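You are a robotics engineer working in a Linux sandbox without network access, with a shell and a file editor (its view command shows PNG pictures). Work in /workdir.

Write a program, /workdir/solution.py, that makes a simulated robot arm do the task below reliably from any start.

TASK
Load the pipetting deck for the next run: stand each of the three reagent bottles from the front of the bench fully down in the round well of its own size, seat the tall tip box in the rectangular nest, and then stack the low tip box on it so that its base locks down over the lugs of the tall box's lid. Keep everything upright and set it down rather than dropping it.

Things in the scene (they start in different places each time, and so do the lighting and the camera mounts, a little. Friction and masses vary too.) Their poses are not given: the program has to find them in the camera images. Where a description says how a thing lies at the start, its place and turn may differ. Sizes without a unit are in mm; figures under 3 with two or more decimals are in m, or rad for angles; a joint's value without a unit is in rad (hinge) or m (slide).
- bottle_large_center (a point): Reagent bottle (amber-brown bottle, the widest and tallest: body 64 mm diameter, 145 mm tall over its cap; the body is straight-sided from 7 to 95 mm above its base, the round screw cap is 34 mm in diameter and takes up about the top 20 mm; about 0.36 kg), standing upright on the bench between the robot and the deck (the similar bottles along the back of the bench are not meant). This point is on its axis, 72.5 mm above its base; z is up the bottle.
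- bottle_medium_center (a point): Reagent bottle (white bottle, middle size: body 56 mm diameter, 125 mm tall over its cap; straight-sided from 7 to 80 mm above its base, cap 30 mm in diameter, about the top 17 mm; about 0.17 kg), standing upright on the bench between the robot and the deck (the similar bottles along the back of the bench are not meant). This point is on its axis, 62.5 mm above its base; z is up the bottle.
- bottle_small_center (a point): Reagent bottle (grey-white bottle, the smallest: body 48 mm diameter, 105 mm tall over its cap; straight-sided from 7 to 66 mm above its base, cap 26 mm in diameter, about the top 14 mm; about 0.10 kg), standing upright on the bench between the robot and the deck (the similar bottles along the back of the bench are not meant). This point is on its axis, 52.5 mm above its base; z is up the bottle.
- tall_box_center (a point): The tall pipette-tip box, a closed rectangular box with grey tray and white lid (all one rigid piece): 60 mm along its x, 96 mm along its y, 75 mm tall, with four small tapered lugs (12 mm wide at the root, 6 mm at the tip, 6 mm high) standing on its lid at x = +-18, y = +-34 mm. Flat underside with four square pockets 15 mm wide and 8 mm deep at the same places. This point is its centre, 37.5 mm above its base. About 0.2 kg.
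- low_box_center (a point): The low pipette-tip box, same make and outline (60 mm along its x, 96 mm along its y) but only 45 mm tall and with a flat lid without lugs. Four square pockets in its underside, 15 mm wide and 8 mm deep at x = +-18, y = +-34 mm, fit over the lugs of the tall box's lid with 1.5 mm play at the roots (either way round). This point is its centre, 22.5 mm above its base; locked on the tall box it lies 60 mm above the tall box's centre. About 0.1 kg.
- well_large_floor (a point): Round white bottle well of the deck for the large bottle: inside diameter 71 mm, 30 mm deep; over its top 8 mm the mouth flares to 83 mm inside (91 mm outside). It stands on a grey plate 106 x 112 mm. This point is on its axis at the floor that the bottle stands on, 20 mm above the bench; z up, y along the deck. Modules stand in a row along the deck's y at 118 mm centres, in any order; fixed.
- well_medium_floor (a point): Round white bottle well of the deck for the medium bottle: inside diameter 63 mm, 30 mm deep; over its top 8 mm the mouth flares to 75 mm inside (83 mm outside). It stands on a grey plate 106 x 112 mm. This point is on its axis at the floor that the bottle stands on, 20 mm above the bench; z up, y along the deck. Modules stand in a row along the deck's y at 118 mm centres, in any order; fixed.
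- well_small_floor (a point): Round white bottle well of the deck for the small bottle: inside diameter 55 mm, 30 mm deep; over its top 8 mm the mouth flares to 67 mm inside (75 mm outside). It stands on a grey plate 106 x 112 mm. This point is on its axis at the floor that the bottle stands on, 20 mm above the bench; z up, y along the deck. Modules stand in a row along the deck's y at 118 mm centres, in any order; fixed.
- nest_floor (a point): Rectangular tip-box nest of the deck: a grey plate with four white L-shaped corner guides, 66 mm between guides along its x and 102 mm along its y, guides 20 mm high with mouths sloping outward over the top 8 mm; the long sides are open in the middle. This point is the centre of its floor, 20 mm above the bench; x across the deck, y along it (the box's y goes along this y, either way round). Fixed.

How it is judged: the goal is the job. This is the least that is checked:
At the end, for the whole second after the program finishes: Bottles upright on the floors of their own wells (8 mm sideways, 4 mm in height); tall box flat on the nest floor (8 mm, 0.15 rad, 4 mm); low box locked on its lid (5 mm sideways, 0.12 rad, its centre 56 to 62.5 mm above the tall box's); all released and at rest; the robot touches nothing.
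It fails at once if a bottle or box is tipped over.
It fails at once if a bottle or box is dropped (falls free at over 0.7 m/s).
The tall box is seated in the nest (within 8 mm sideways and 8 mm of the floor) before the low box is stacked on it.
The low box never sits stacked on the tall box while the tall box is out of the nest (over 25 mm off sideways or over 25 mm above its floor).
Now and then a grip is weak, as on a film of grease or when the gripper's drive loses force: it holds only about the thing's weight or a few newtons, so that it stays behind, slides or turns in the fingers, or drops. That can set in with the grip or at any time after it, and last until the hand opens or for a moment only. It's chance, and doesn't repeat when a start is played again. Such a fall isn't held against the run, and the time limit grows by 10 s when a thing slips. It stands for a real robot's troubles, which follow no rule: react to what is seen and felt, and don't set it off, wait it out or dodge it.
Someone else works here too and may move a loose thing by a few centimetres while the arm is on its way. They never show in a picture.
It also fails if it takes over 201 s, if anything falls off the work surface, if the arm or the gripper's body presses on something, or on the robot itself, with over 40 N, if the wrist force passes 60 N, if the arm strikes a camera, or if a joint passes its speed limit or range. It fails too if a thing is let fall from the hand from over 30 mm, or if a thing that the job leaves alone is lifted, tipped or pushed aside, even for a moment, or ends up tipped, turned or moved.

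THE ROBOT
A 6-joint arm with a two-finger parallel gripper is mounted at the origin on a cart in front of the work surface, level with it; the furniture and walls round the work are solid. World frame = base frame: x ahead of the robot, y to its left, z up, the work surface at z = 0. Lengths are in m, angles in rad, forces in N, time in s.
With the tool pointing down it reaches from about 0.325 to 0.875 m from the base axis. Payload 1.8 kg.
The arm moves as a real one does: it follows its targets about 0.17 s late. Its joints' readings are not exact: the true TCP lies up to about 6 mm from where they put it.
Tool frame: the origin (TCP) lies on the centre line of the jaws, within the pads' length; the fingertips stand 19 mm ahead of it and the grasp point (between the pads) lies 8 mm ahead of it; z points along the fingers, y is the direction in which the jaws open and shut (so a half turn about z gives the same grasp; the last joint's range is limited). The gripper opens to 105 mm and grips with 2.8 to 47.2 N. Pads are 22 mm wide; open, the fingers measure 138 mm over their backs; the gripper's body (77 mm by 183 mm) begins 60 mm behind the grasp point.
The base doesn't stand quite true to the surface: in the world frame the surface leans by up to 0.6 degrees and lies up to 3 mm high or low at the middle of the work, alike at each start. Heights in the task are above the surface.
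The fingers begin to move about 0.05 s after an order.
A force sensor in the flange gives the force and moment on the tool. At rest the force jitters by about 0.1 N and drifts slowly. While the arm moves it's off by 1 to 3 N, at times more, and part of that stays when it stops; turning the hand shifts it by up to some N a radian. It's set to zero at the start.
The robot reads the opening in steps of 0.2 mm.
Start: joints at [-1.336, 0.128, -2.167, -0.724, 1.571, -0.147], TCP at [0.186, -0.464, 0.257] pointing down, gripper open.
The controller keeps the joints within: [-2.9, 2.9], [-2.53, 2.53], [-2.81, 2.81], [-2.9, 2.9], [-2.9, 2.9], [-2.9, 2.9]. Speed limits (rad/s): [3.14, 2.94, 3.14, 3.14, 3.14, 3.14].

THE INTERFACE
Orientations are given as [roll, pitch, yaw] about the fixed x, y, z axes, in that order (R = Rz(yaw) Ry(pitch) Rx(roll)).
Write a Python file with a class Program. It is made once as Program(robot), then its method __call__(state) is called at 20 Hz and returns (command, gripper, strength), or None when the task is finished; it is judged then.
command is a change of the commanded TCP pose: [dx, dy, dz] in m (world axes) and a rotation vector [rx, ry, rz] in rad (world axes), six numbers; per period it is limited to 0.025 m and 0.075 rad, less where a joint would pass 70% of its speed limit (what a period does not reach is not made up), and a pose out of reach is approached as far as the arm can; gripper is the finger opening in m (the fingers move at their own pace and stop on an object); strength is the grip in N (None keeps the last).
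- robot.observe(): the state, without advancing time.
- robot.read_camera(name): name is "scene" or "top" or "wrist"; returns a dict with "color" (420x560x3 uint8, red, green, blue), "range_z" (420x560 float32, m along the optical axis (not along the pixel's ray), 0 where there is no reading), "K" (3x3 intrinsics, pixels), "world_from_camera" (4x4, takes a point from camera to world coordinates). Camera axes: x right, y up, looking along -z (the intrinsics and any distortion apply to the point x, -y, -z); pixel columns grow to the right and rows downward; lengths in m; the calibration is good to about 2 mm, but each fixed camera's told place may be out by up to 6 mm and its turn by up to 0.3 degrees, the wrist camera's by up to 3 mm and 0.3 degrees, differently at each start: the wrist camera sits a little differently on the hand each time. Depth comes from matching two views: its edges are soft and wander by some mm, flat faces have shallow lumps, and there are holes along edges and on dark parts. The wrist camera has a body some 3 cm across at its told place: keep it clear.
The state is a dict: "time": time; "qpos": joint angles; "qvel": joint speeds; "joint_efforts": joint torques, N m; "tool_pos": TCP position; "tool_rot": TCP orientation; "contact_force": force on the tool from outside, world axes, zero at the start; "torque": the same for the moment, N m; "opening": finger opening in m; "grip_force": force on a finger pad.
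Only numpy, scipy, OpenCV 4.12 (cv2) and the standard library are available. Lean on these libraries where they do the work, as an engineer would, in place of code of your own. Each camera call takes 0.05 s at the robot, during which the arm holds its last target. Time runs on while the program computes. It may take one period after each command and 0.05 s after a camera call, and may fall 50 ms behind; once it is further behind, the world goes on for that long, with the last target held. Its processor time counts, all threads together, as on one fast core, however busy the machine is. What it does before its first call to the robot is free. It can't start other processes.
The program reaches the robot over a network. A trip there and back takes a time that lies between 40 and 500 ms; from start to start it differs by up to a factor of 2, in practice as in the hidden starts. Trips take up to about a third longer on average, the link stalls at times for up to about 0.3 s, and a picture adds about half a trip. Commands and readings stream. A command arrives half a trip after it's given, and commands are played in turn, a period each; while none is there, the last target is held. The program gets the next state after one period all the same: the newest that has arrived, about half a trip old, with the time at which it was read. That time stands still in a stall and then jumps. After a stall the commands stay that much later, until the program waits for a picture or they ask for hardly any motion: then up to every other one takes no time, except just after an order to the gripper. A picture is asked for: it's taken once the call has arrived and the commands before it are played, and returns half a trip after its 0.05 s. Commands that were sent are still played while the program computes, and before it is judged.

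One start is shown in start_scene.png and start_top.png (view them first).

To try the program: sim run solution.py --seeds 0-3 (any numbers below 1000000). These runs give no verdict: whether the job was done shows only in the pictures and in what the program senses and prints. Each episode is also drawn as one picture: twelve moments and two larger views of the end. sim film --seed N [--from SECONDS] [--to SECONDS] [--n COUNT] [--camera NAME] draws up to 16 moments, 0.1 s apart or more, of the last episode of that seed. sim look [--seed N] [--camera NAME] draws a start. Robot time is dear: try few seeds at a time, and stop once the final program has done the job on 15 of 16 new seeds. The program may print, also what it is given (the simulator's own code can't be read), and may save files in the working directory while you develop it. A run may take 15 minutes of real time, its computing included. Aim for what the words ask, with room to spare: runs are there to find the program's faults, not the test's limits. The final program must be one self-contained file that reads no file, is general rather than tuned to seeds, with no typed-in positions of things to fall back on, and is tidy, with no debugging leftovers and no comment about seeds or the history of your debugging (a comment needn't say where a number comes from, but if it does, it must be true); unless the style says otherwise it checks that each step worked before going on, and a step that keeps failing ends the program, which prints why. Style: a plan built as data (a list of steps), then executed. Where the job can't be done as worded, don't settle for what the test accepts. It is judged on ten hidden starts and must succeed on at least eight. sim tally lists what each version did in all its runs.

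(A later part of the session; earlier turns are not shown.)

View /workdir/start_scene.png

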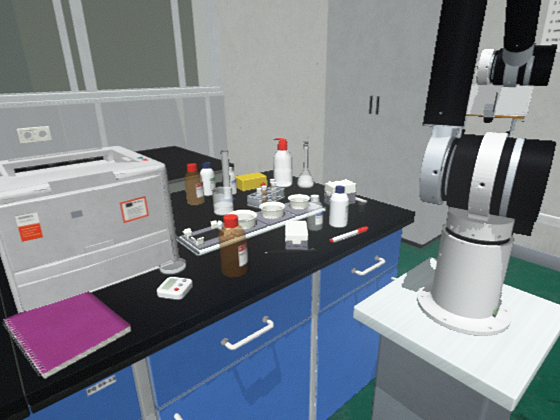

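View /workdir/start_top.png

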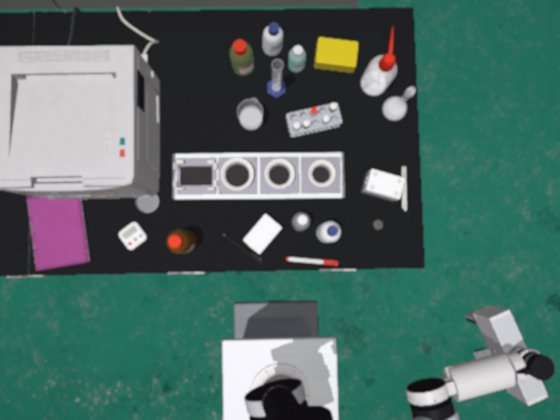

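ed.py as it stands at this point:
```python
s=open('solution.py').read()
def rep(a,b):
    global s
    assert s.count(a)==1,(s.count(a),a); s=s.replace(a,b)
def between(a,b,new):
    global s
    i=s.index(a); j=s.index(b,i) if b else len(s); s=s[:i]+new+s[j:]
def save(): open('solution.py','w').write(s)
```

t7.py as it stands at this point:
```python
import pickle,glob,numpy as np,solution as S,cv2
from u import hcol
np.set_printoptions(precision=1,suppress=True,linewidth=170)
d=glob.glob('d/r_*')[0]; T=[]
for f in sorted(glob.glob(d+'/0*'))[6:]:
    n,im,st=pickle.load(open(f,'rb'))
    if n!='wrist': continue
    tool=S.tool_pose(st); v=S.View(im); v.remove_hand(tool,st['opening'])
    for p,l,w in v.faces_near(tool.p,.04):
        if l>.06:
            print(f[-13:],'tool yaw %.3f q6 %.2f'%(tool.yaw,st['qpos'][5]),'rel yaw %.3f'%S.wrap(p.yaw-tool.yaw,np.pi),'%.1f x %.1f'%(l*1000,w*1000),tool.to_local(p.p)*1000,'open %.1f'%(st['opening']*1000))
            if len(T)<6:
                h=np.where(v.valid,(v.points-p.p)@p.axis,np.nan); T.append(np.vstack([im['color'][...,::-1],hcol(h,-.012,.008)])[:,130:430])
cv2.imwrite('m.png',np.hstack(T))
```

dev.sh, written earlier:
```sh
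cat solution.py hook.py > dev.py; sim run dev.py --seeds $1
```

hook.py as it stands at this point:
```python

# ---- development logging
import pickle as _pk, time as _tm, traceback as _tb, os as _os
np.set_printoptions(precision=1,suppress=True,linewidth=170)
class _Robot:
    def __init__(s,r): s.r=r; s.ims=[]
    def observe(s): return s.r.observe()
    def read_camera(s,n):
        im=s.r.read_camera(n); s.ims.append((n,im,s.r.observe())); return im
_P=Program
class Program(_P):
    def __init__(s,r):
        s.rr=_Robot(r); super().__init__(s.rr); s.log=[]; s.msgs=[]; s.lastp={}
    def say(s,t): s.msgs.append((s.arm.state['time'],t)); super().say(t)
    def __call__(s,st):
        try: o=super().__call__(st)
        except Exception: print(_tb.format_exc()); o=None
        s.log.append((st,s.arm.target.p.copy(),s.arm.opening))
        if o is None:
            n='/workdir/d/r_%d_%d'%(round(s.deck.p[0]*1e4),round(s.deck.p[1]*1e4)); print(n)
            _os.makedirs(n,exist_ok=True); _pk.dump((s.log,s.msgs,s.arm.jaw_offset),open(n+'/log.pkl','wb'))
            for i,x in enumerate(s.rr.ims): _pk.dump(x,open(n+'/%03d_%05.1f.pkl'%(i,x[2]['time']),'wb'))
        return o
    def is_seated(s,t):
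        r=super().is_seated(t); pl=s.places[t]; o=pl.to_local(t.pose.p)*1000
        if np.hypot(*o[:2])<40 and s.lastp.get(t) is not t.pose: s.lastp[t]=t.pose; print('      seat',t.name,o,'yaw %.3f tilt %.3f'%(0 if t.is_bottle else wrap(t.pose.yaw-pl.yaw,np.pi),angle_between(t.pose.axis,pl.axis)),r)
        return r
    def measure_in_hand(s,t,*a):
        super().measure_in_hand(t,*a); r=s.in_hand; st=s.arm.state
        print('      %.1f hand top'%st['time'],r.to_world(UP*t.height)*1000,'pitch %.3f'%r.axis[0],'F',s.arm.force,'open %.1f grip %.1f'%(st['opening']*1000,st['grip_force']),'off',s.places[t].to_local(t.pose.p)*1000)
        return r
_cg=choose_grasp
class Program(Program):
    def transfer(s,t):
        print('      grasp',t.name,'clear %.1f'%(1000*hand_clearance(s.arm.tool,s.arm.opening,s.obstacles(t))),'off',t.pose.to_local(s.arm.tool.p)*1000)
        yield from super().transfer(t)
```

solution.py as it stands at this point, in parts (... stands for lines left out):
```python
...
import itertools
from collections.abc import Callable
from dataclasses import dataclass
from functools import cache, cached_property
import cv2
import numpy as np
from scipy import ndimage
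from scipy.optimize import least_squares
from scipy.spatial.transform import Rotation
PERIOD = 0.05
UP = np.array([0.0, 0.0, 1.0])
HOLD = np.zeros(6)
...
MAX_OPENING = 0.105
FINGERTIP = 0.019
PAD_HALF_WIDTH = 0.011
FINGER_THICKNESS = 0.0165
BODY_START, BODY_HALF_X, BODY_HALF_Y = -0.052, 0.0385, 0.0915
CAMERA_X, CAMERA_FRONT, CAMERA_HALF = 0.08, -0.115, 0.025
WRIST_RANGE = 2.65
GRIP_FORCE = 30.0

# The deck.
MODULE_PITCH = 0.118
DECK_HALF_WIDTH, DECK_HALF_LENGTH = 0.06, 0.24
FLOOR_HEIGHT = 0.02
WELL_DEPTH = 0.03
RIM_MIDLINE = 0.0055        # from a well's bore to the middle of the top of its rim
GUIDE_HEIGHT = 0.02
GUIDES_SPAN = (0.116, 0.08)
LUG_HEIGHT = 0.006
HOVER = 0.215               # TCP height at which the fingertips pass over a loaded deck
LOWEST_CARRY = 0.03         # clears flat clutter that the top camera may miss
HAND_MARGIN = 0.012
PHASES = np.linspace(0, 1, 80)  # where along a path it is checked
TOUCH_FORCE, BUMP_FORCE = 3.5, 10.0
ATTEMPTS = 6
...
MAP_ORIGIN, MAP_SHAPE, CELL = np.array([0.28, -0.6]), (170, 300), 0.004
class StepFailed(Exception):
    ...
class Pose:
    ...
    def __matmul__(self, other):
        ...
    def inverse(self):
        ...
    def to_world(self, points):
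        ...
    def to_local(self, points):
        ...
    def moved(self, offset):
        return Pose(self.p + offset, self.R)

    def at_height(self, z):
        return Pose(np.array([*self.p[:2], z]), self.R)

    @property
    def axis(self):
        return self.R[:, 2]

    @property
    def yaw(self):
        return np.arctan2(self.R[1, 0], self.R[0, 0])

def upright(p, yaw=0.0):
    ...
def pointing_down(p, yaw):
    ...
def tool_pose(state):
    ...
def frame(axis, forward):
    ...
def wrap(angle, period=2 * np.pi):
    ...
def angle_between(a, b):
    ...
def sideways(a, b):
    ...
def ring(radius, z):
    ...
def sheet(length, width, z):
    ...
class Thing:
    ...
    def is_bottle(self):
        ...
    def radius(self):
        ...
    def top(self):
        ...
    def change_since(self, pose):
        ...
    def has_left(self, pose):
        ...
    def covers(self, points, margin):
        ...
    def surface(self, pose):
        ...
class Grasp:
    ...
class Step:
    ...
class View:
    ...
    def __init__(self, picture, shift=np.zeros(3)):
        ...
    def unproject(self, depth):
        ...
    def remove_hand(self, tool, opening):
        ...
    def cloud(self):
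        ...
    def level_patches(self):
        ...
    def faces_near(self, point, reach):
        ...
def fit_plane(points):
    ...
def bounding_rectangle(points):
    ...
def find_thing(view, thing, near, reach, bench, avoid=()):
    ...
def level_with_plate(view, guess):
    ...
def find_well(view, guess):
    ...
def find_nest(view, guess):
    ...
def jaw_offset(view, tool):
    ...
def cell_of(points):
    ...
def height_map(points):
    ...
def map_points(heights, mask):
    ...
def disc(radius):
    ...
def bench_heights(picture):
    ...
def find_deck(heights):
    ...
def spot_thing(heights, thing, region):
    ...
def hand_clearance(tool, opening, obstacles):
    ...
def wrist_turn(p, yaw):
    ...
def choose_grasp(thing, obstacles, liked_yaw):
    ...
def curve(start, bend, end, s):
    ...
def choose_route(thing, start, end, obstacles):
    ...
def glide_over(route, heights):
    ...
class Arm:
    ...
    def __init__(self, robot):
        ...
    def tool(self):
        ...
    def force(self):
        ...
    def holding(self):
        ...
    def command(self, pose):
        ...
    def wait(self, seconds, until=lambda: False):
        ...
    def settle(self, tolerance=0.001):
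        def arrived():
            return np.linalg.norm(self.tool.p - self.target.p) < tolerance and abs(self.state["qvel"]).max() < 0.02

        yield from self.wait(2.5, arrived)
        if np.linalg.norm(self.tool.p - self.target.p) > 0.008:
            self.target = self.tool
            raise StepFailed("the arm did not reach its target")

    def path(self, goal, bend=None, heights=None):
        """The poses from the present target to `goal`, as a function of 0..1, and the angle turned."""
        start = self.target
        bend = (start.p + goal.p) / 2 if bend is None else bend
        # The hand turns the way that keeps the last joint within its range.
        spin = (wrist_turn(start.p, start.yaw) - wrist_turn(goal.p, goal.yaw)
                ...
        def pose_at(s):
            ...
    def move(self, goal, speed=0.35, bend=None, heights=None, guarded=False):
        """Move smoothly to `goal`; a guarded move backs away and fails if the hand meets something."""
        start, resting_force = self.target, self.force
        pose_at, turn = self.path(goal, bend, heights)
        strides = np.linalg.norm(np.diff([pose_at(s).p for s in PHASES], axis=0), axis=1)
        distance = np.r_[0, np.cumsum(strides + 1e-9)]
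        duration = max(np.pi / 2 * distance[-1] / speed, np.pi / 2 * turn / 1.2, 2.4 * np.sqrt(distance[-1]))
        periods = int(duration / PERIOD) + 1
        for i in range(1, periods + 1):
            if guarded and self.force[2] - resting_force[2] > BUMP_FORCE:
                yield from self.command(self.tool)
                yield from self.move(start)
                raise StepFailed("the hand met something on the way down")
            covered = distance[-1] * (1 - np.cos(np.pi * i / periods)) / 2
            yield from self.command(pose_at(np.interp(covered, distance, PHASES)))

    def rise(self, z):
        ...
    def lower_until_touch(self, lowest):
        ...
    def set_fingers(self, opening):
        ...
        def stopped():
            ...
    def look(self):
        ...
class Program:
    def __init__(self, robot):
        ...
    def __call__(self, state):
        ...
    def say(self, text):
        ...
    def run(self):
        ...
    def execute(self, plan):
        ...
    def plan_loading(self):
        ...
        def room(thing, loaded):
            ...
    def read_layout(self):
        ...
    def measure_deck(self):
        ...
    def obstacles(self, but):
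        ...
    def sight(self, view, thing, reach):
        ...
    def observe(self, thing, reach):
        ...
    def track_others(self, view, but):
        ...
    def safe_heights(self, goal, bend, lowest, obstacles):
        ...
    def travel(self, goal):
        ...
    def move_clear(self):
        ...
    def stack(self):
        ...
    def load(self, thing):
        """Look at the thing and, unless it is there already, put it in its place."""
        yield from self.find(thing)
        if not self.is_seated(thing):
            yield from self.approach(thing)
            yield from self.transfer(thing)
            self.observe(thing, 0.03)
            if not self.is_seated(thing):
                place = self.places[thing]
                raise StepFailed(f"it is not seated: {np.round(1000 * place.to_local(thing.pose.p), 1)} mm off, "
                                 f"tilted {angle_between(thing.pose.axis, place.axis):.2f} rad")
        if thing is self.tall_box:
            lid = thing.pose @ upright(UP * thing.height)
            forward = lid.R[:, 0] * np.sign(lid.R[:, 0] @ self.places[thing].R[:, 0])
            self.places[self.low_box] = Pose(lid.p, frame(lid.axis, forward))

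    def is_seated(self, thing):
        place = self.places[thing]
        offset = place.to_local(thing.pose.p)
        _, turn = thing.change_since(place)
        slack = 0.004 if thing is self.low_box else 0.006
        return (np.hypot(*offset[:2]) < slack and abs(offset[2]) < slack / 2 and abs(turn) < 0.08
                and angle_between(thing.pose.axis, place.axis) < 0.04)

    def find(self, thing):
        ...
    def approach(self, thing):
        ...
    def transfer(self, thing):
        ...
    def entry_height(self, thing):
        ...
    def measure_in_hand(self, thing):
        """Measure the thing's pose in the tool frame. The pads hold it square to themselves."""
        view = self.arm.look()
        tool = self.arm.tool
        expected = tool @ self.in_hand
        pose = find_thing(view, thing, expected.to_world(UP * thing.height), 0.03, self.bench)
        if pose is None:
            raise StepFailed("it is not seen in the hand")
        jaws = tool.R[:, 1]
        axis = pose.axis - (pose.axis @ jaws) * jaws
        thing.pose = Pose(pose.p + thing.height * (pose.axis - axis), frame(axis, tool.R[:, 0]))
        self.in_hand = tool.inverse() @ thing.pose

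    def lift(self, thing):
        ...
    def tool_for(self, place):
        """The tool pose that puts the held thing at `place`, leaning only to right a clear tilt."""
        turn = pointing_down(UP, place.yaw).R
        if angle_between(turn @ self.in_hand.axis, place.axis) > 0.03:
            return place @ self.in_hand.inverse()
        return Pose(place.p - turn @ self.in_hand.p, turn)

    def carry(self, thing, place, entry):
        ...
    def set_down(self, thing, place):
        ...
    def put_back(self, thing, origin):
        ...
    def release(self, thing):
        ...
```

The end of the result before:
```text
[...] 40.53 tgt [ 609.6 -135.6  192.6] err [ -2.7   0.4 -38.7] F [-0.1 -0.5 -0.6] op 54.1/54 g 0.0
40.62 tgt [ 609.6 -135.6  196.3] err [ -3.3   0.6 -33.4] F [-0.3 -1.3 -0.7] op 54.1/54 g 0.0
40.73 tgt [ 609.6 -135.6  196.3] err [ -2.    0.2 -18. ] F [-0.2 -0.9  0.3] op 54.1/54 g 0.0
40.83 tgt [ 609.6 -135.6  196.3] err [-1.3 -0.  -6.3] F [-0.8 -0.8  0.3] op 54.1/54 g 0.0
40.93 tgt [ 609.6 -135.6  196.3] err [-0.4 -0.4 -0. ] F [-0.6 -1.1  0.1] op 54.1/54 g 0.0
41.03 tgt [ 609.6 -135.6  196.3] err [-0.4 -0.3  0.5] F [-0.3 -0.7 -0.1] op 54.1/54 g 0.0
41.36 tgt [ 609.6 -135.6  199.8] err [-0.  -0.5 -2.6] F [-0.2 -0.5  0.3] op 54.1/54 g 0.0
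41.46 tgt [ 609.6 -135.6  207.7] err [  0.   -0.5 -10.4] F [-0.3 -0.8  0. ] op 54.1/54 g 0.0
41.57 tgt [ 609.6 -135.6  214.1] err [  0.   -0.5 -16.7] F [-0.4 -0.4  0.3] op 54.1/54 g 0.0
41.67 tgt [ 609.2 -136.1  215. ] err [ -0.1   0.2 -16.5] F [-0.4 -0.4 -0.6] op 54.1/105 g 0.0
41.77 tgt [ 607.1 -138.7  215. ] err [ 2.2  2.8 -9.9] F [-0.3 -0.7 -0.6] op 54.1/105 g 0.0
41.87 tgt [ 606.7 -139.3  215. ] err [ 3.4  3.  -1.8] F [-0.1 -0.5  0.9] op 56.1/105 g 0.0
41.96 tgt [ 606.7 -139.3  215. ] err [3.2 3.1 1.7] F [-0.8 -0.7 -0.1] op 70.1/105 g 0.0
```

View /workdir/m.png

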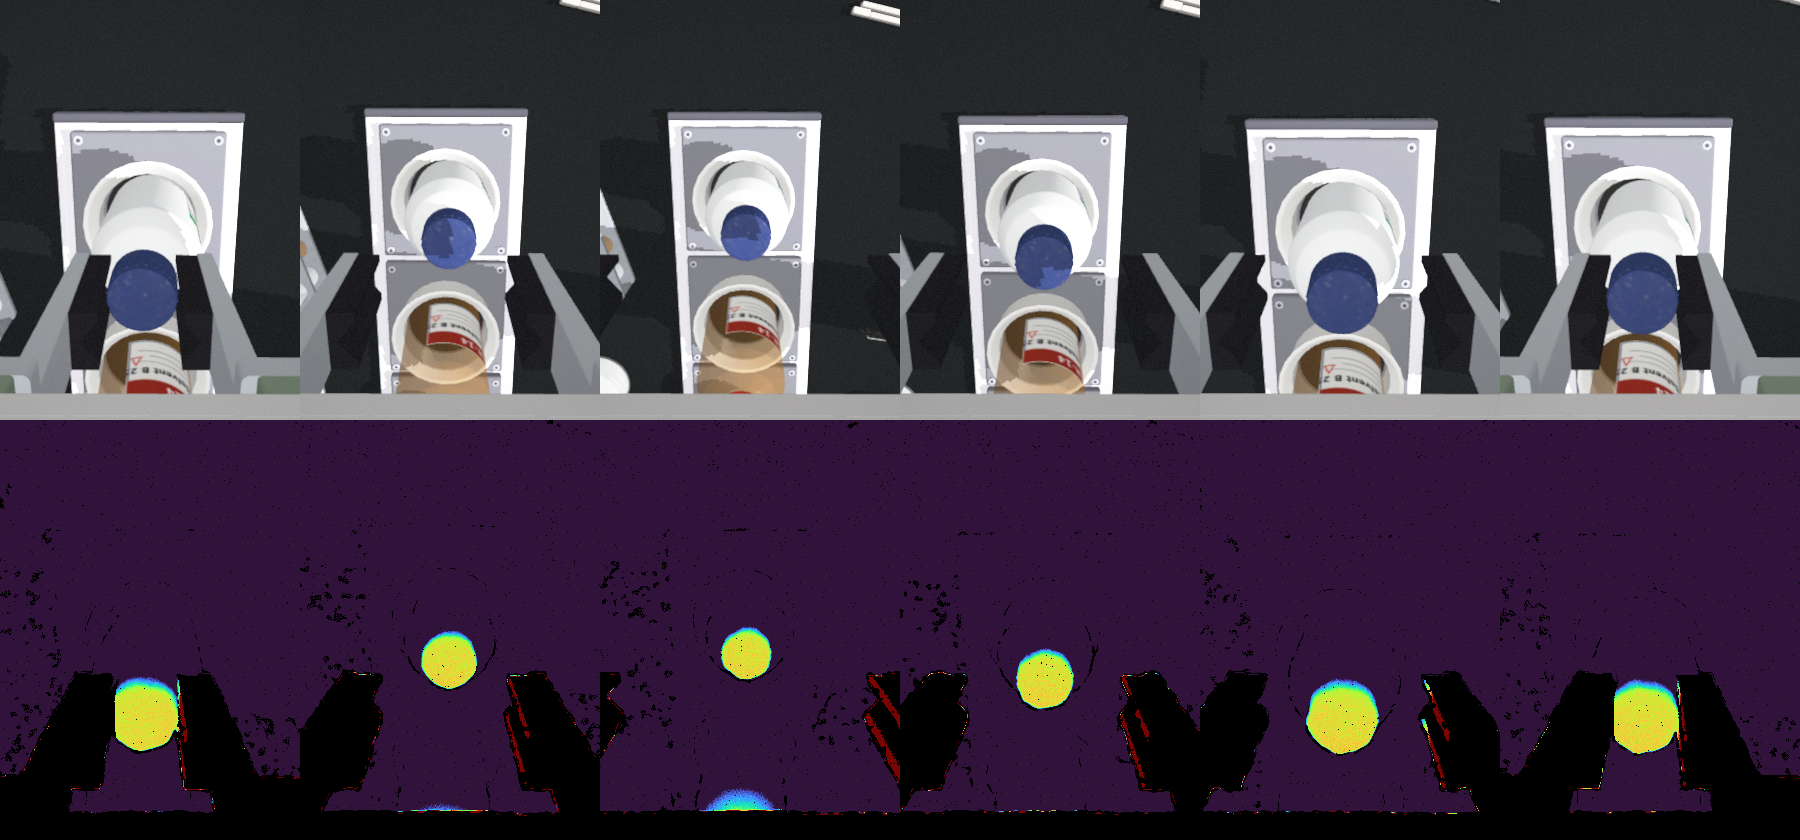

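```bash
cd /workdir; python3 - <<'E'
from ed import *
between('''        distance = np.r_[0, np.cumsum(strides + 1e-9)]''','''        for i in range(1, periods + 1):''','''        # Each stretch takes as long as its travel or its turning needs, whichever is slower.
        effort = np.r_[0, np.cumsum(np.maximum(strides / speed, turn * np.diff(PHASES) / TURN_SPEED) + 1e-9)]
        periods = int(max(np.pi / 2 * effort[-1], 2.4 * np.sqrt(strides.sum())) / PERIOD) + 1
''')
rep("covered = distance[-1] *","covered = effort[-1] *"); rep("np.interp(covered, distance, PHASES)","np.interp(covered, effort, PHASES)")
rep("GRIP_FORCE = 30.0\n","TURN_SPEED = 1.2\nGRIP_FORCE = 30.0\n")
rep('''            raise StepFailed("the arm did not reach its target")
''','''            raise StepFailed("the arm did not reach its target")
        if Rotation.from_matrix(self.tool.R.T @ self.target.R).magnitude() > 0.025:
            # The controller does not make up turning that it could not do in time: ask for it again.
            goal, self.target = self.target, Pose(self.target.p, self.tool.R)
            yield from self.move(goal)
            yield from self.wait(0.5)
            yield from self.wait(2.5, arrived)
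''')
rep('''The pads hold it square to themselves."""''','''The pads keep it from leaning along the jaws."""''')
rep('''        thing.pose = Pose(pose.p + thing.height * (pose.axis - axis), frame(axis, tool.R[:, 0]))
''','''        forward = tool.R[:, 0] if thing.is_bottle else pose.facing(tool).R[:, 0]
        thing.pose = Pose(pose.p + thing.height * (pose.axis - axis), frame(axis, forward))
''')
rep('''        turn = pointing_down(UP, place.yaw).R
''','''        turn = pointing_down(UP, place.yaw + self.in_hand.yaw).R
''')
rep('''    @property
    def axis(self):''','''    def facing(self, other):
        """This pose or its half turn about z, whichever has its x nearer to the other's."""
        sign = 1 if self.R[:, 0] @ other.R[:, 0] > 0 else -1
        return Pose(self.p, self.R * [sign, sign, 1])

    @property
    def axis(self):''')
between("            lid = thing.pose @ upright(UP * thing.height)","    def is_seated",'''            self.places[self.low_box] = thing.pose.facing(self.places[thing]) @ upright(UP * thing.height)

''')
rep('''        slack = 0.004 if thing is self.low_box else 0.006
        return (np.hypot(*offset[:2]) < slack and abs(offset[2]) < slack / 2 and abs(turn) < 0.08
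''','''        play, gap = (0.004, 0.002) if thing is self.low_box else (0.0075, 0.003)
        return (np.hypot(*offset[:2]) < play and abs(offset[2]) < gap and abs(turn) < 0.08
''')
save()
E
python3 - <<'E'
import numpy as np, solution as S
# sign check: a box skewed in the hand must come out aligned with its place
tool=S.pointing_down([.5,0,.1],.3); box=S.upright([.5,0,0],.4); ih=tool.inverse()@box
print((S.pointing_down(S.UP,-1.5+ih.yaw)@ih).yaw)
E
cat >> hook.py <<'E'
_cmd=Arm.command
def _c(s,pose):
    for st in _cmd(s,pose):
        if np.linalg.norm(st[3:])>.066 or np.linalg.norm(st[:3])>.022: print('BIG',s.state['time'],st*1000)
        yield st
Arm.command=_c
E
rm -rf d/r_*; sh dev.sh 205 | grep -vE "hand top"; python3 t7.py | head -20
```

```text
-1.5000000000000002
seed 205: ran (135.54 s, 5.92 s of it while the program computed)
  peaks (forces smoothed over 0.04 s; joint_speed as a share of its limit): {'wrist_N': 11.66, 'joint_speed': 0.39}; upsets: ['bottle_large was moved 21 mm at 11.1 s']
  printed:
       0.0 s  read the layout: done
       9.5 s  measure the deck: done
          grasp large bottle clear 35.9 off [ -0.7   0.6 144.5]
          seat large bottle [ 0.2 -0.1 -0.5] yaw 0.000 tilt 0.000 True
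      28.1 s  seat the large bottle: done
          grasp medium bottle clear 58.5 off [ -1.1   0.3 127.4]
          seat medium bottle [ 1.1  0.3 -0.2] yaw 0.000 tilt 0.000 True
      45.0 s  seat the medium bottle: done
          grasp small bottle clear 92.5 off [ -0.5   0.2 110.3]
      55.6 s  seat the small bottle: try 1 failed, it slides in the fingers
          grasp small bottle clear 93.2 off [ -0.5  -0.1 110.3]
          seat small bottle [ 1.1  0.5 -0.3] yaw 0.000 tilt 0.000 True
      74.4 s  seat the small bottle: done
          grasp tall box clear 12.5 off [-0.4 -0.4 68.4]
          seat tall box [-0.9  0.1 -0.1] yaw 0.008 tilt 0.002 True
      94.9 s  seat the tall box: done
          grasp low box clear 41.4 off [-0.2  0.3 40.4]
     106.6 s  stack the low box: try 1 failed, the grip is weak
          seat tall box [-1.2  0.1 -0.1] yaw 0.006 tilt 0.004 True
          grasp low box clear 42.8 off [-0.3 -0.  40.4]
          seat low box [0.1 0.7 0.3] yaw -0.002 tilt 0.002 True
     125.8 s  stack the low box: done
          seat medium bottle [ 1.1  0.7 -0.2] yaw 0.000 tilt 0.000 True
     128.5 s  confirm the medium bottle: done
          seat large bottle [ 0.  -0.1 -0.5] yaw 0.000 tilt 0.000 True
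     130.0 s  confirm the large bottle: done
          seat small bottle [ 1.3  0.3 -0.3] yaw 0.000 tilt 0.000 True
     131.6 s  confirm the small bottle: done
          seat low box [0.1 0.9 0.2] yaw 0.003 tilt 0.002 True
     133.1 s  confirm the low box: done
     134.1 s  move clear: done
     134.1 s  the deck is loaded
    /workdir/d/r_6260_460
seed 205 drawn, picture: /workdir/pics/film_82_205.png
1 run
035_078.4.pkl tool yaw 0.480 q6 -0.29 rel yaw 0.044 93.2 x 57.1 [  4.9  -4.4 139. ] open 104.9
037_080.4.pkl tool yaw 0.523 q6 -0.33 rel yaw 0.001 94.2 x 58.1 [ 0.9 -2.2 40.1] open 92.1
038_083.0.pkl tool yaw 0.525 q6 -0.33 rel yaw -0.002 85.0 x 58.0 [ 6.  -1.9 -6.6] open 92.1
039_084.7.pkl tool yaw 0.524 q6 -0.33 rel yaw 0.000 85.1 x 59.8 [ 6.  -0.5 -6.7] open 59.9
040_089.0.pkl tool yaw -1.622 q6 1.85 rel yaw 0.001 85.4 x 59.3 [ 6.1 -0.7 -6.7] open 59.9
041_093.1.pkl tool yaw -1.624 q6 1.85 rel yaw 0.008 85.5 x 58.7 [ 6.1 -0.8 -6.6] open 59.9
042_094.9.pkl tool yaw -1.625 q6 1.85 rel yaw 0.003 93.4 x 58.3 [ 1.1 -2.3 51.3] open 84.0
043_097.4.pkl tool yaw -1.634 q6 2.08 rel yaw -0.000 93.2 x 57.2 [  2.9   2.7 167.9] open 104.9
044_099.0.pkl tool yaw -1.634 q6 2.08 rel yaw 0.007 93.7 x 57.5 [ 2.  -1.2 40.9] open 92.1
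045_101.8.pkl tool yaw -1.627 q6 2.07 rel yaw -0.002 86.0 x 57.8 [ 4.9 -1.8 -4.6] open 92.1
046_103.3.pkl tool yaw -1.627 q6 2.07 rel yaw -0.000 86.0 x 59.2 [ 4.9 -0.8 -4.6] open 59.9
047_109.3.pkl tool yaw -1.622 q6 1.85 rel yaw -0.003 93.5 x 57.3 [  0.3  -1.6 120.7] open 104.9
049_111.8.pkl tool yaw -1.618 q6 2.06 rel yaw 0.001 92.9 x 57.6 [ -0.6   0.8 168.1] open 104.9
050_113.5.pkl tool yaw -1.616 q6 2.07 rel yaw -0.008 94.1 x 57.9 [ 1.6 -1.  40.9] open 92.1
051_116.2.pkl tool yaw -1.625 q6 2.07 rel yaw 0.000 86.1 x 57.7 [ 4.7 -1.5 -4.6] open 92.1
052_117.9.pkl tool yaw -1.625 q6 2.07 rel yaw 0.003 85.5 x 59.2 [ 4.7 -0.8 -4.7] open 59.9
053_121.2.pkl tool yaw -1.621 q6 1.85 rel yaw 0.003 85.6 x 59.2 [ 4.8 -0.6 -4.6] open 59.9
054_124.2.pkl tool yaw -1.620 q6 1.84 rel yaw 0.003 85.5 x 59.1 [ 4.8 -0.7 -4.6] open 59.9
055_125.8.pkl tool yaw -1.620 q6 1.84 rel yaw -0.006 94.3 x 57.5 [-0.3 -2.6 50.7] open 84.0
059_133.1.pkl tool yaw -1.626 q6 1.85 rel yaw 0.005 93.7 x 57.8 [ 0.1 -1.5 74.7] open 104.9
```

```bash
cd /workdir; awk 'length>120' solution.py; md5sum solution.py; rm -f val.txt; for r in 300-303 304-307; do sim run solution.py --seeds $r | tee -a val.txt | grep -vE ": done$|printed:|drawn"; done
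```

```text
b7313caeda8e1bc0f35978d6ddf22a43  solution.py
seed 300: ran (116.37 s, 3.5 s of it while the program computed)
  peaks (forces smoothed over 0.04 s; joint_speed as a share of its limit): {'wrist_N': 15.06, 'joint_speed': 0.5}; upsets: ['bottle_large was moved 15 mm at 10.7 s']
     114.9 s  the deck is loaded
seed 301: ran (109.73 s, 1.92 s of it while the program computed)
  peaks (forces smoothed over 0.04 s; joint_speed as a share of its limit): {'wrist_N': 18.29, 'joint_speed': 0.27}; upsets: ['bottle_large was moved 23 mm at 3.3 s']
     108.3 s  the deck is loaded
seed 302: ran (110.48 s, 2.18 s of it while the program computed)
  peaks (forces smoothed over 0.04 s; joint_speed as a share of its limit): {'wrist_N': 12.98, 'joint_speed': 0.41}; upsets: ['bottle_large was moved 35 mm at 10.4 s']
     109.1 s  the deck is loaded
seed 303: ran (105.65 s, 2.23 s of it while the program computed)
  peaks (forces smoothed over 0.04 s; joint_speed as a share of its limit): {'wrist_N': 12.43, 'joint_speed': 0.3}
     104.2 s  the deck is loaded
4 run
seed 304: ran (104.96 s, 4.18 s of it while the program computed)
  peaks (forces smoothed over 0.04 s; joint_speed as a share of its limit): {'wrist_N': 13.7, 'joint_speed': 0.52}
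     103.5 s  the deck is loaded
seed 305: ran (131.24 s, 4.88 s of it while the program computed)
  peaks (forces smoothed over 0.04 s; joint_speed as a share of its limit): {'wrist_N': 13.76, 'joint_speed': 0.44}; upsets: ['bottle_large was moved 32 mm at 2.7 s']
      22.5 s  seat the large bottle: try 1 failed, it slides in the fingers
     129.8 s  the deck is loaded
seed 306: ran (111.98 s, 2.62 s of it while the program computed)
  peaks (forces smoothed over 0.04 s; joint_speed as a share of its limit): {'wrist_N': 15.23, 'joint_speed': 0.27}; upsets: ['bottle_large was moved 31 mm at 6.5 s']
     110.6 s  the deck is loaded
seed 307: ran (112.8 s, 2.84 s of it while the program computed)
  peaks (forces smoothed over 0.04 s; joint_speed as a share of its limit): {'wrist_N': 16.36, 'joint_speed': 0.44}
     111.4 s  the deck is loaded
4 run
```

```bash
cd /workdir; for r in 308-311 312-315; do sim run solution.py --seeds $r | tee -a val.txt | grep -vE ": done$|printed:|drawn"; done
python3 - <<'E'
import cv2,glob,re,numpy as np
T=[]
for s in range(300,316):
    i=cv2.imread(sorted(glob.glob(f'pics/film_*_{s}.png'))[-1]); t=np.hstack([i[675:1125,150:450],cv2.resize(i[745:970,780:1060],(560,450))])
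    cv2.putText(t,str(s),(5,25),0,.9,(0,255,255),2); T.append(cv2.resize(t,None,fx=.58,fy=.58,interpolation=cv2.INTER_AREA))
cv2.imwrite('m.png',np.vstack([np.hstack(T[k:k+4]) for k in range(0,16,4)]))
prev=0;m=0
for l in open('val.txt'):
    g=re.match(r'\s+([\d.]+) s  (.*)',l)
    if g:
        if 'confirm' in g[2]: m=max(m,float(g[1])-prev)
        prev=float(g[1])
print('longest confirm step',m)
E
```

View /workdir/m.png

```text
seed 308: ran (115.42 s, 2.49 s of it while the program computed)
  peaks (forces smoothed over 0.04 s; joint_speed as a share of its limit): {'wrist_N': 15.61, 'joint_speed': 0.53}; upsets: ['bottle_large was moved 21 mm at 3.3 s']
     113.9 s  the deck is loaded
seed 309: ran (120.48 s, 2.38 s of it while the program computed)
  peaks (forces smoothed over 0.04 s; joint_speed as a share of its limit): {'wrist_N': 11.45, 'joint_speed': 0.4}
      17.6 s  seat the large bottle: try 1 failed, it slides in the fingers
      43.9 s  seat the medium bottle: try 1 failed, it slides in the fingers
     119.1 s  the deck is loaded
seed 310: ran (110.05 s, 2.84 s of it while the program computed)
  peaks (forces smoothed over 0.04 s; joint_speed as a share of its limit): {'wrist_N': 17.83, 'joint_speed': 0.28}
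     108.6 s  the deck is loaded
seed 311: ran (114.05 s, 2.68 s of it while the program computed)
  peaks (forces smoothed over 0.04 s; joint_speed as a share of its limit): {'wrist_N': 14.21, 'joint_speed': 0.28}
     112.6 s  the deck is loaded
4 run
seed 312: ran (116.03 s, 1.57 s of it while the program computed)
  peaks (forces smoothed over 0.04 s; joint_speed as a share of its limit): {'wrist_N': 15.14, 'joint_speed': 0.41}; upsets: ['bottle_large was moved 31 mm at 10.8 s']
     114.6 s  the deck is loaded
seed 313: ran (112.08 s, 2.99 s of it while the program computed)
  peaks (forces smoothed over 0.04 s; joint_speed as a share of its limit): {'wrist_N': 13.08, 'joint_speed': 0.39}; upsets: ['bottle_large was moved 16 mm at 2.6 s']
     110.7 s  the deck is loaded
seed 314: ran (105.36 s, 4.8 s of it while the program computed)
  peaks (forces smoothed over 0.04 s; joint_speed as a share of its limit): {'wrist_N': 11.6, 'joint_speed': 0.28}; upsets: ['bottle_large was moved 18 mm at 2.4 s']
     104.0 s  the deck is loaded
seed 315: ran (119.77 s, 3.21 s of it while the program computed)
  peaks (forces smoothed over 0.04 s; joint_speed as a share of its limit): {'wrist_N': 11.4, 'joint_speed': 0.4}
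      19.4 s  seat the large bottle: try 1 failed, it slides in the fingers
     118.4 s  the deck is loaded
4 run
longest confirm step 2.9000000000000057
```

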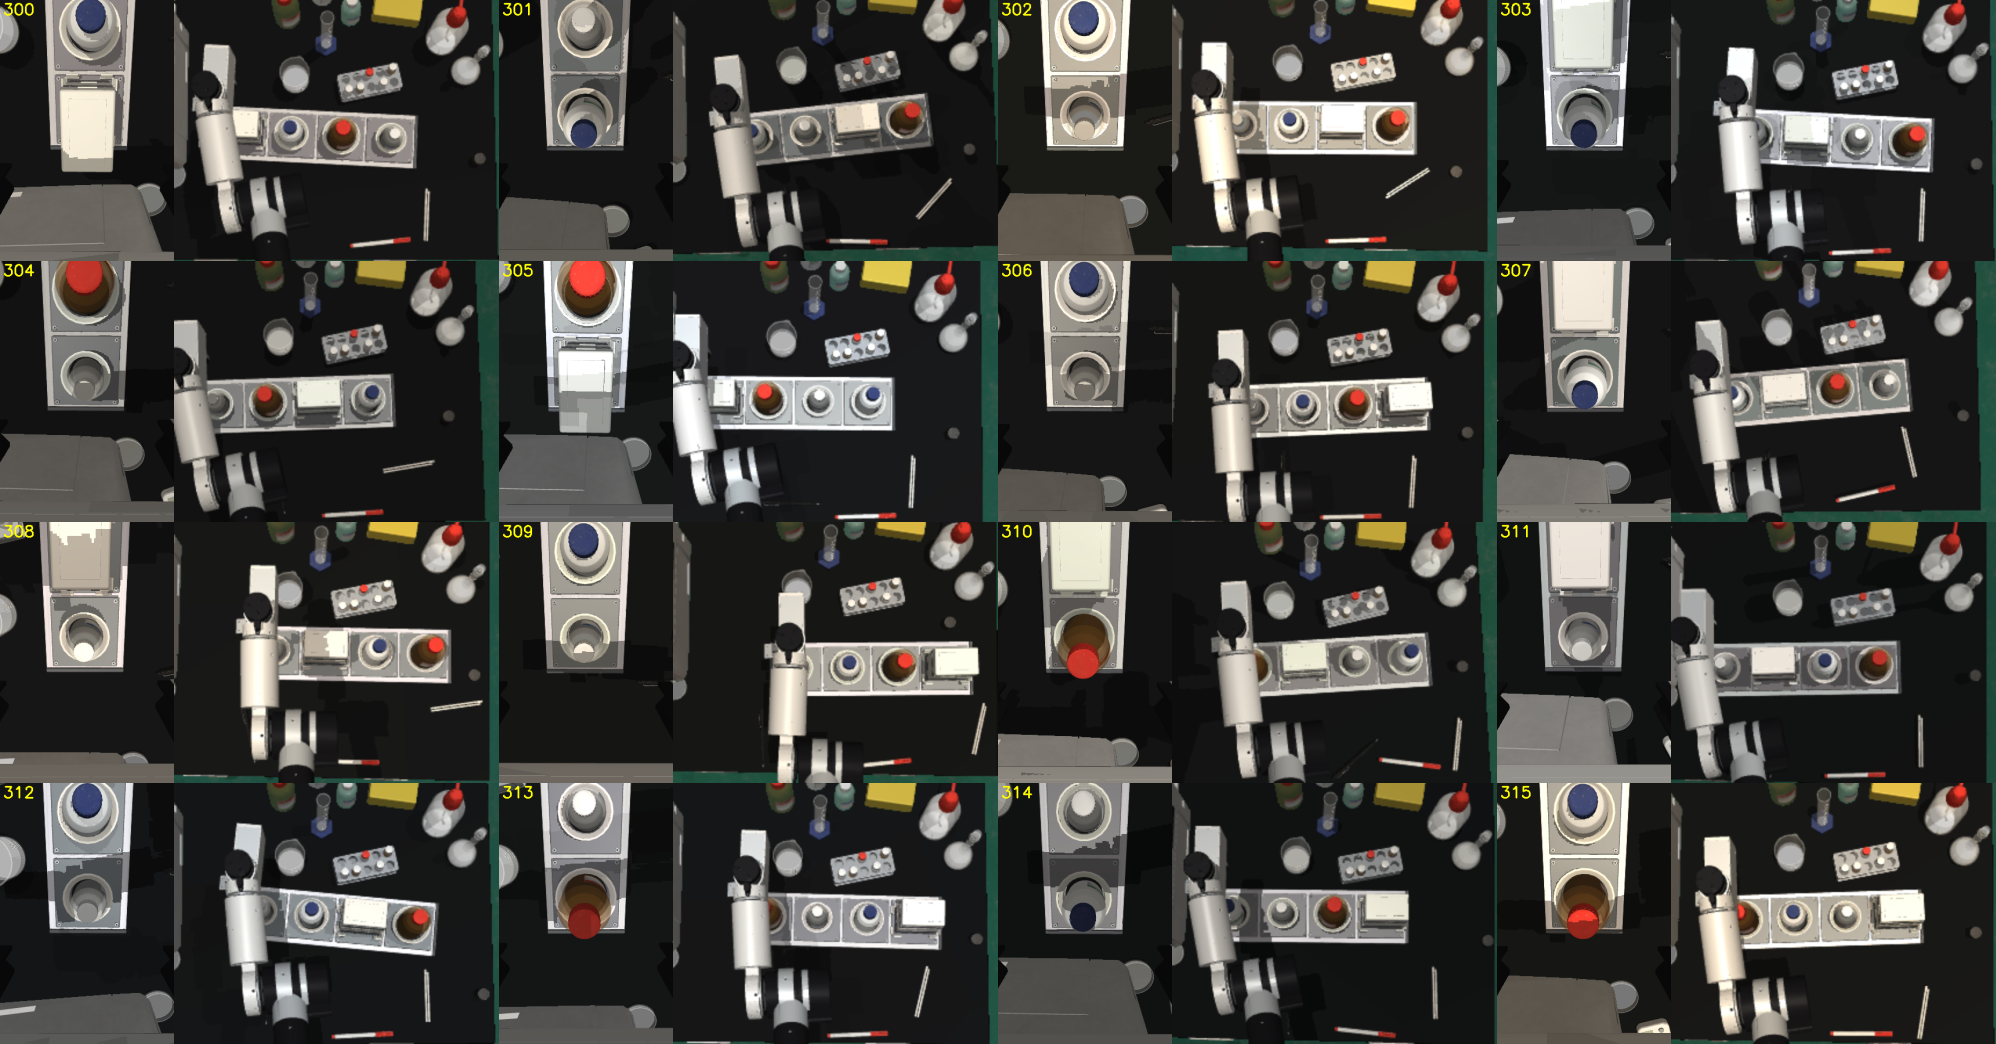

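```bash
cd /workdir; python3 - <<'E'
import cv2,re,subprocess,numpy as np
ends={int(a):float(b) for a,b in re.findall(r'seed (\d+): ran \(([\d.]+)',open('val.txt').read())}
T=[]
for s,e in ends.items():
    o=subprocess.run(f'sim film --seed {s} --from 0 --to {e} --n 2 --camera top',shell=True,capture_output=True,text=True).stdout
    i=cv2.imread(o.split()[-1]); w=i.shape[1]//2; a,b=[cv2.cvtColor(x[:450],cv2.COLOR_BGR2GRAY) for x in (i[:,:w],i[:,w:])]
    t=np.dstack([b,b,a])[70:320,20:500].copy(); cv2.putText(t,str(s),(5,22),0,.7,(0,255,255),2); T.append(t)
cv2.imwrite('m.png',np.vstack([np.hstack(T[k:k+4]) for k in range(0,16,4)]))
E
sim tally | tail -25; md5sum solution.py
```

View /workdir/m.png

```text
versions 1-5: 11 runs
version 6, inj.py: 3 runs, on seeds 9-11; peak wrist force 11 N, highest fall 45 mm, largest shift of a thing to be left alone 94 mm
version 7, inj.py: 4 runs, on seeds 12-15; peak wrist force 64 N, highest fall 46 mm, largest shift of a thing to be left alone 70 mm
version 8, inj.py: 2 runs, on seeds 12-13; peak wrist force 16 N, highest fall 47 mm, largest shift of a thing to be left alone 0 mm
version 9, inj2.py: 2 runs, on seeds 16-17; peak wrist force 5 N, highest fall 19 mm, largest shift of a thing to be left alone 0 mm
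version 10, inj3.py: 1 runs, on seeds 18; peak wrist force 25 N, highest fall 0 mm, largest shift of a thing to be left alone 0 mm
version 11, laydev.py: 30 runs, on seeds 20-49; peak wrist force 0 N, highest fall 0 mm, largest shift of a thing to be left alone 0 mm
version 12, dev.py: 3 runs, on seeds 26,114-115; peak wrist force 18 N, highest fall 0 mm, largest shift of a thing to be left alone 0 mm
version 13, solution.py: 16 runs, on seeds 100-115; peak wrist force 18 N, highest fall 0 mm, largest shift of a thing to be left alone 0 mm
version 14, solution.py: 8 runs, on seeds 200-207; peak wrist force 36 N, highest fall 0 mm, largest shift of a thing to be left alone 0 mm
version 15, dev.py: 1 runs, on seeds 205; peak wrist force 42 N, highest fall 0 mm, largest shift of a thing to be left alone 0 mm
version 16, dev.py: 1 runs, on seeds 205; peak wrist force 12 N, highest fall 0 mm, largest shift of a thing to be left alone 0 mm
version 17, solution.py as it stands: 16 runs, on seeds 300-315; peak wrist force 18 N, highest fall 0 mm, largest shift of a thing to be left alone 0 mm
b7313caeda8e1bc0f35978d6ddf22a43  solution.py
```

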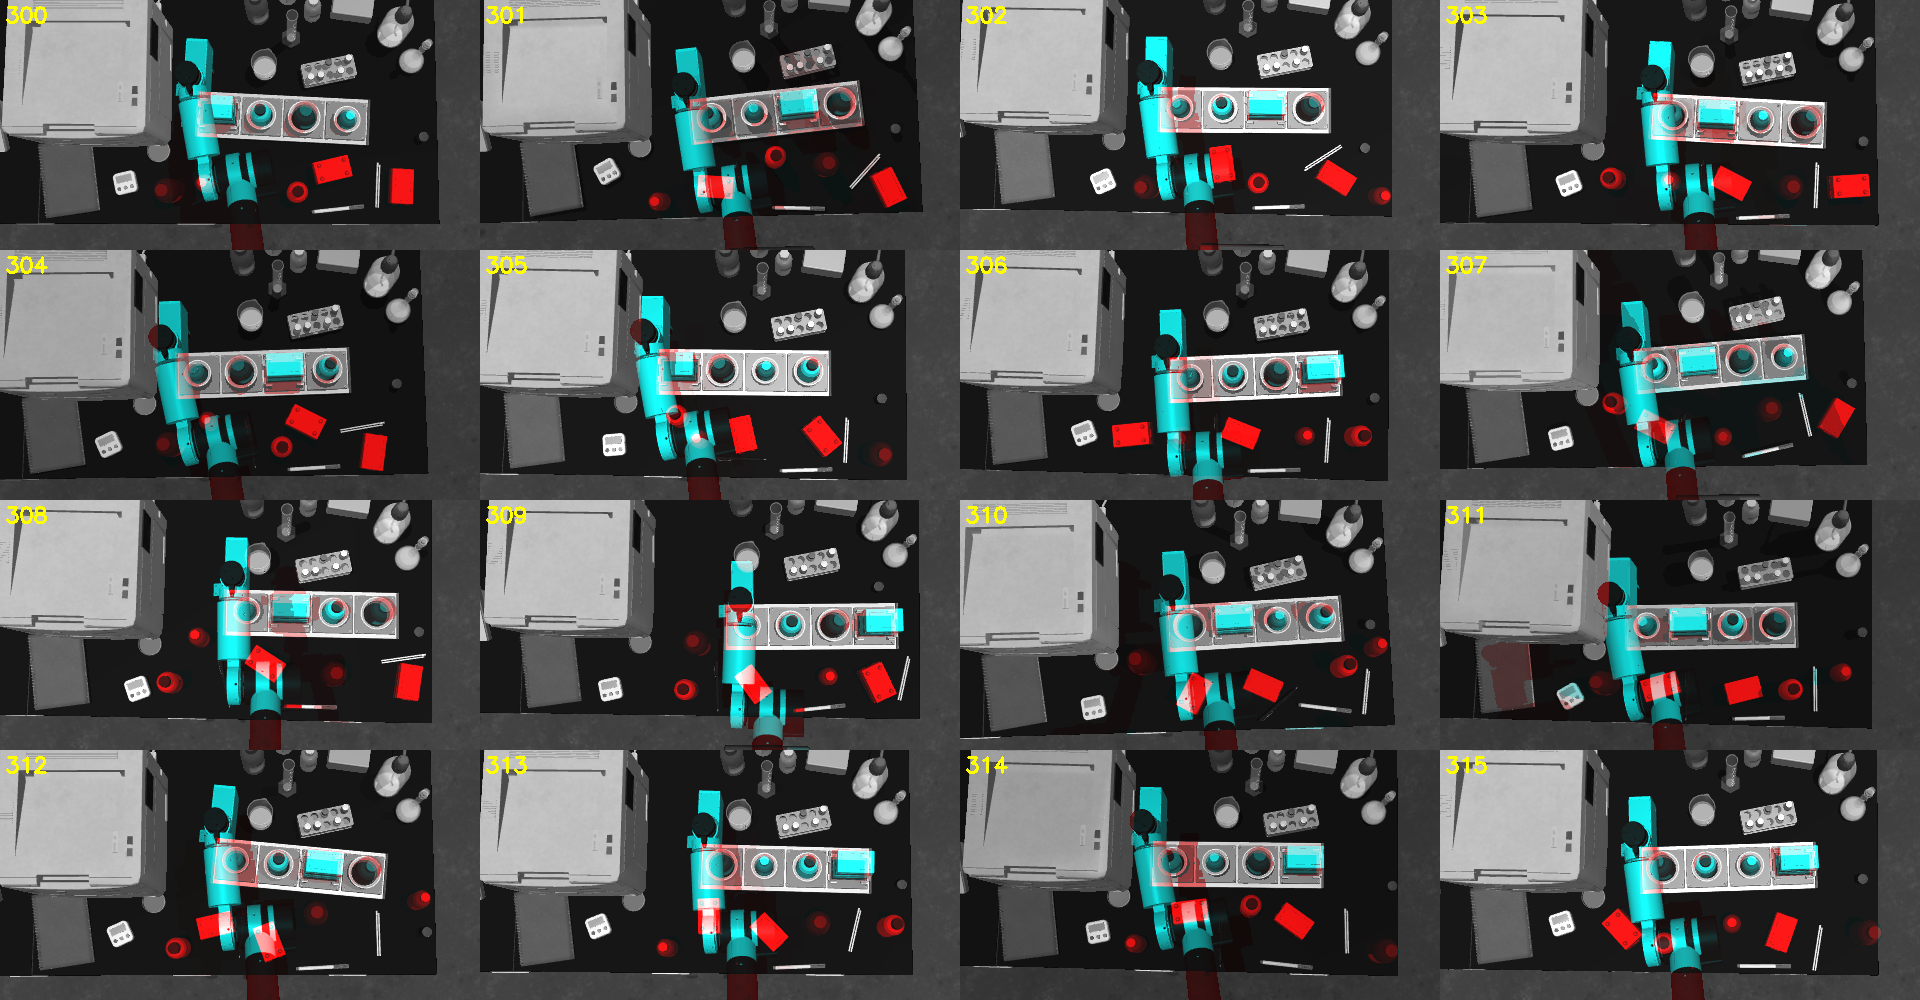

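```bash
cd /workdir; rm -rf d __pycache__ a?.py t?.py tr.py u.py ed.py probe?.py hook.py dev.py dev.sh inj*.py lay*.py m*.png val.txt; md5sum solution.py; grep -nE "open\(|pickle|seed|TODO" solution.py; ls
```

```text
b7313caeda8e1bc0f35978d6ddf22a43  solution.py
248:            seed = self.points[patch].astype(float)
249:            if len(seed) < 100 or sideways(seed.mean(0), point) > reach:
251:            centre, normal = fit_plane(seed)
pics
solution.py
start_scene.png
start_top.png
```

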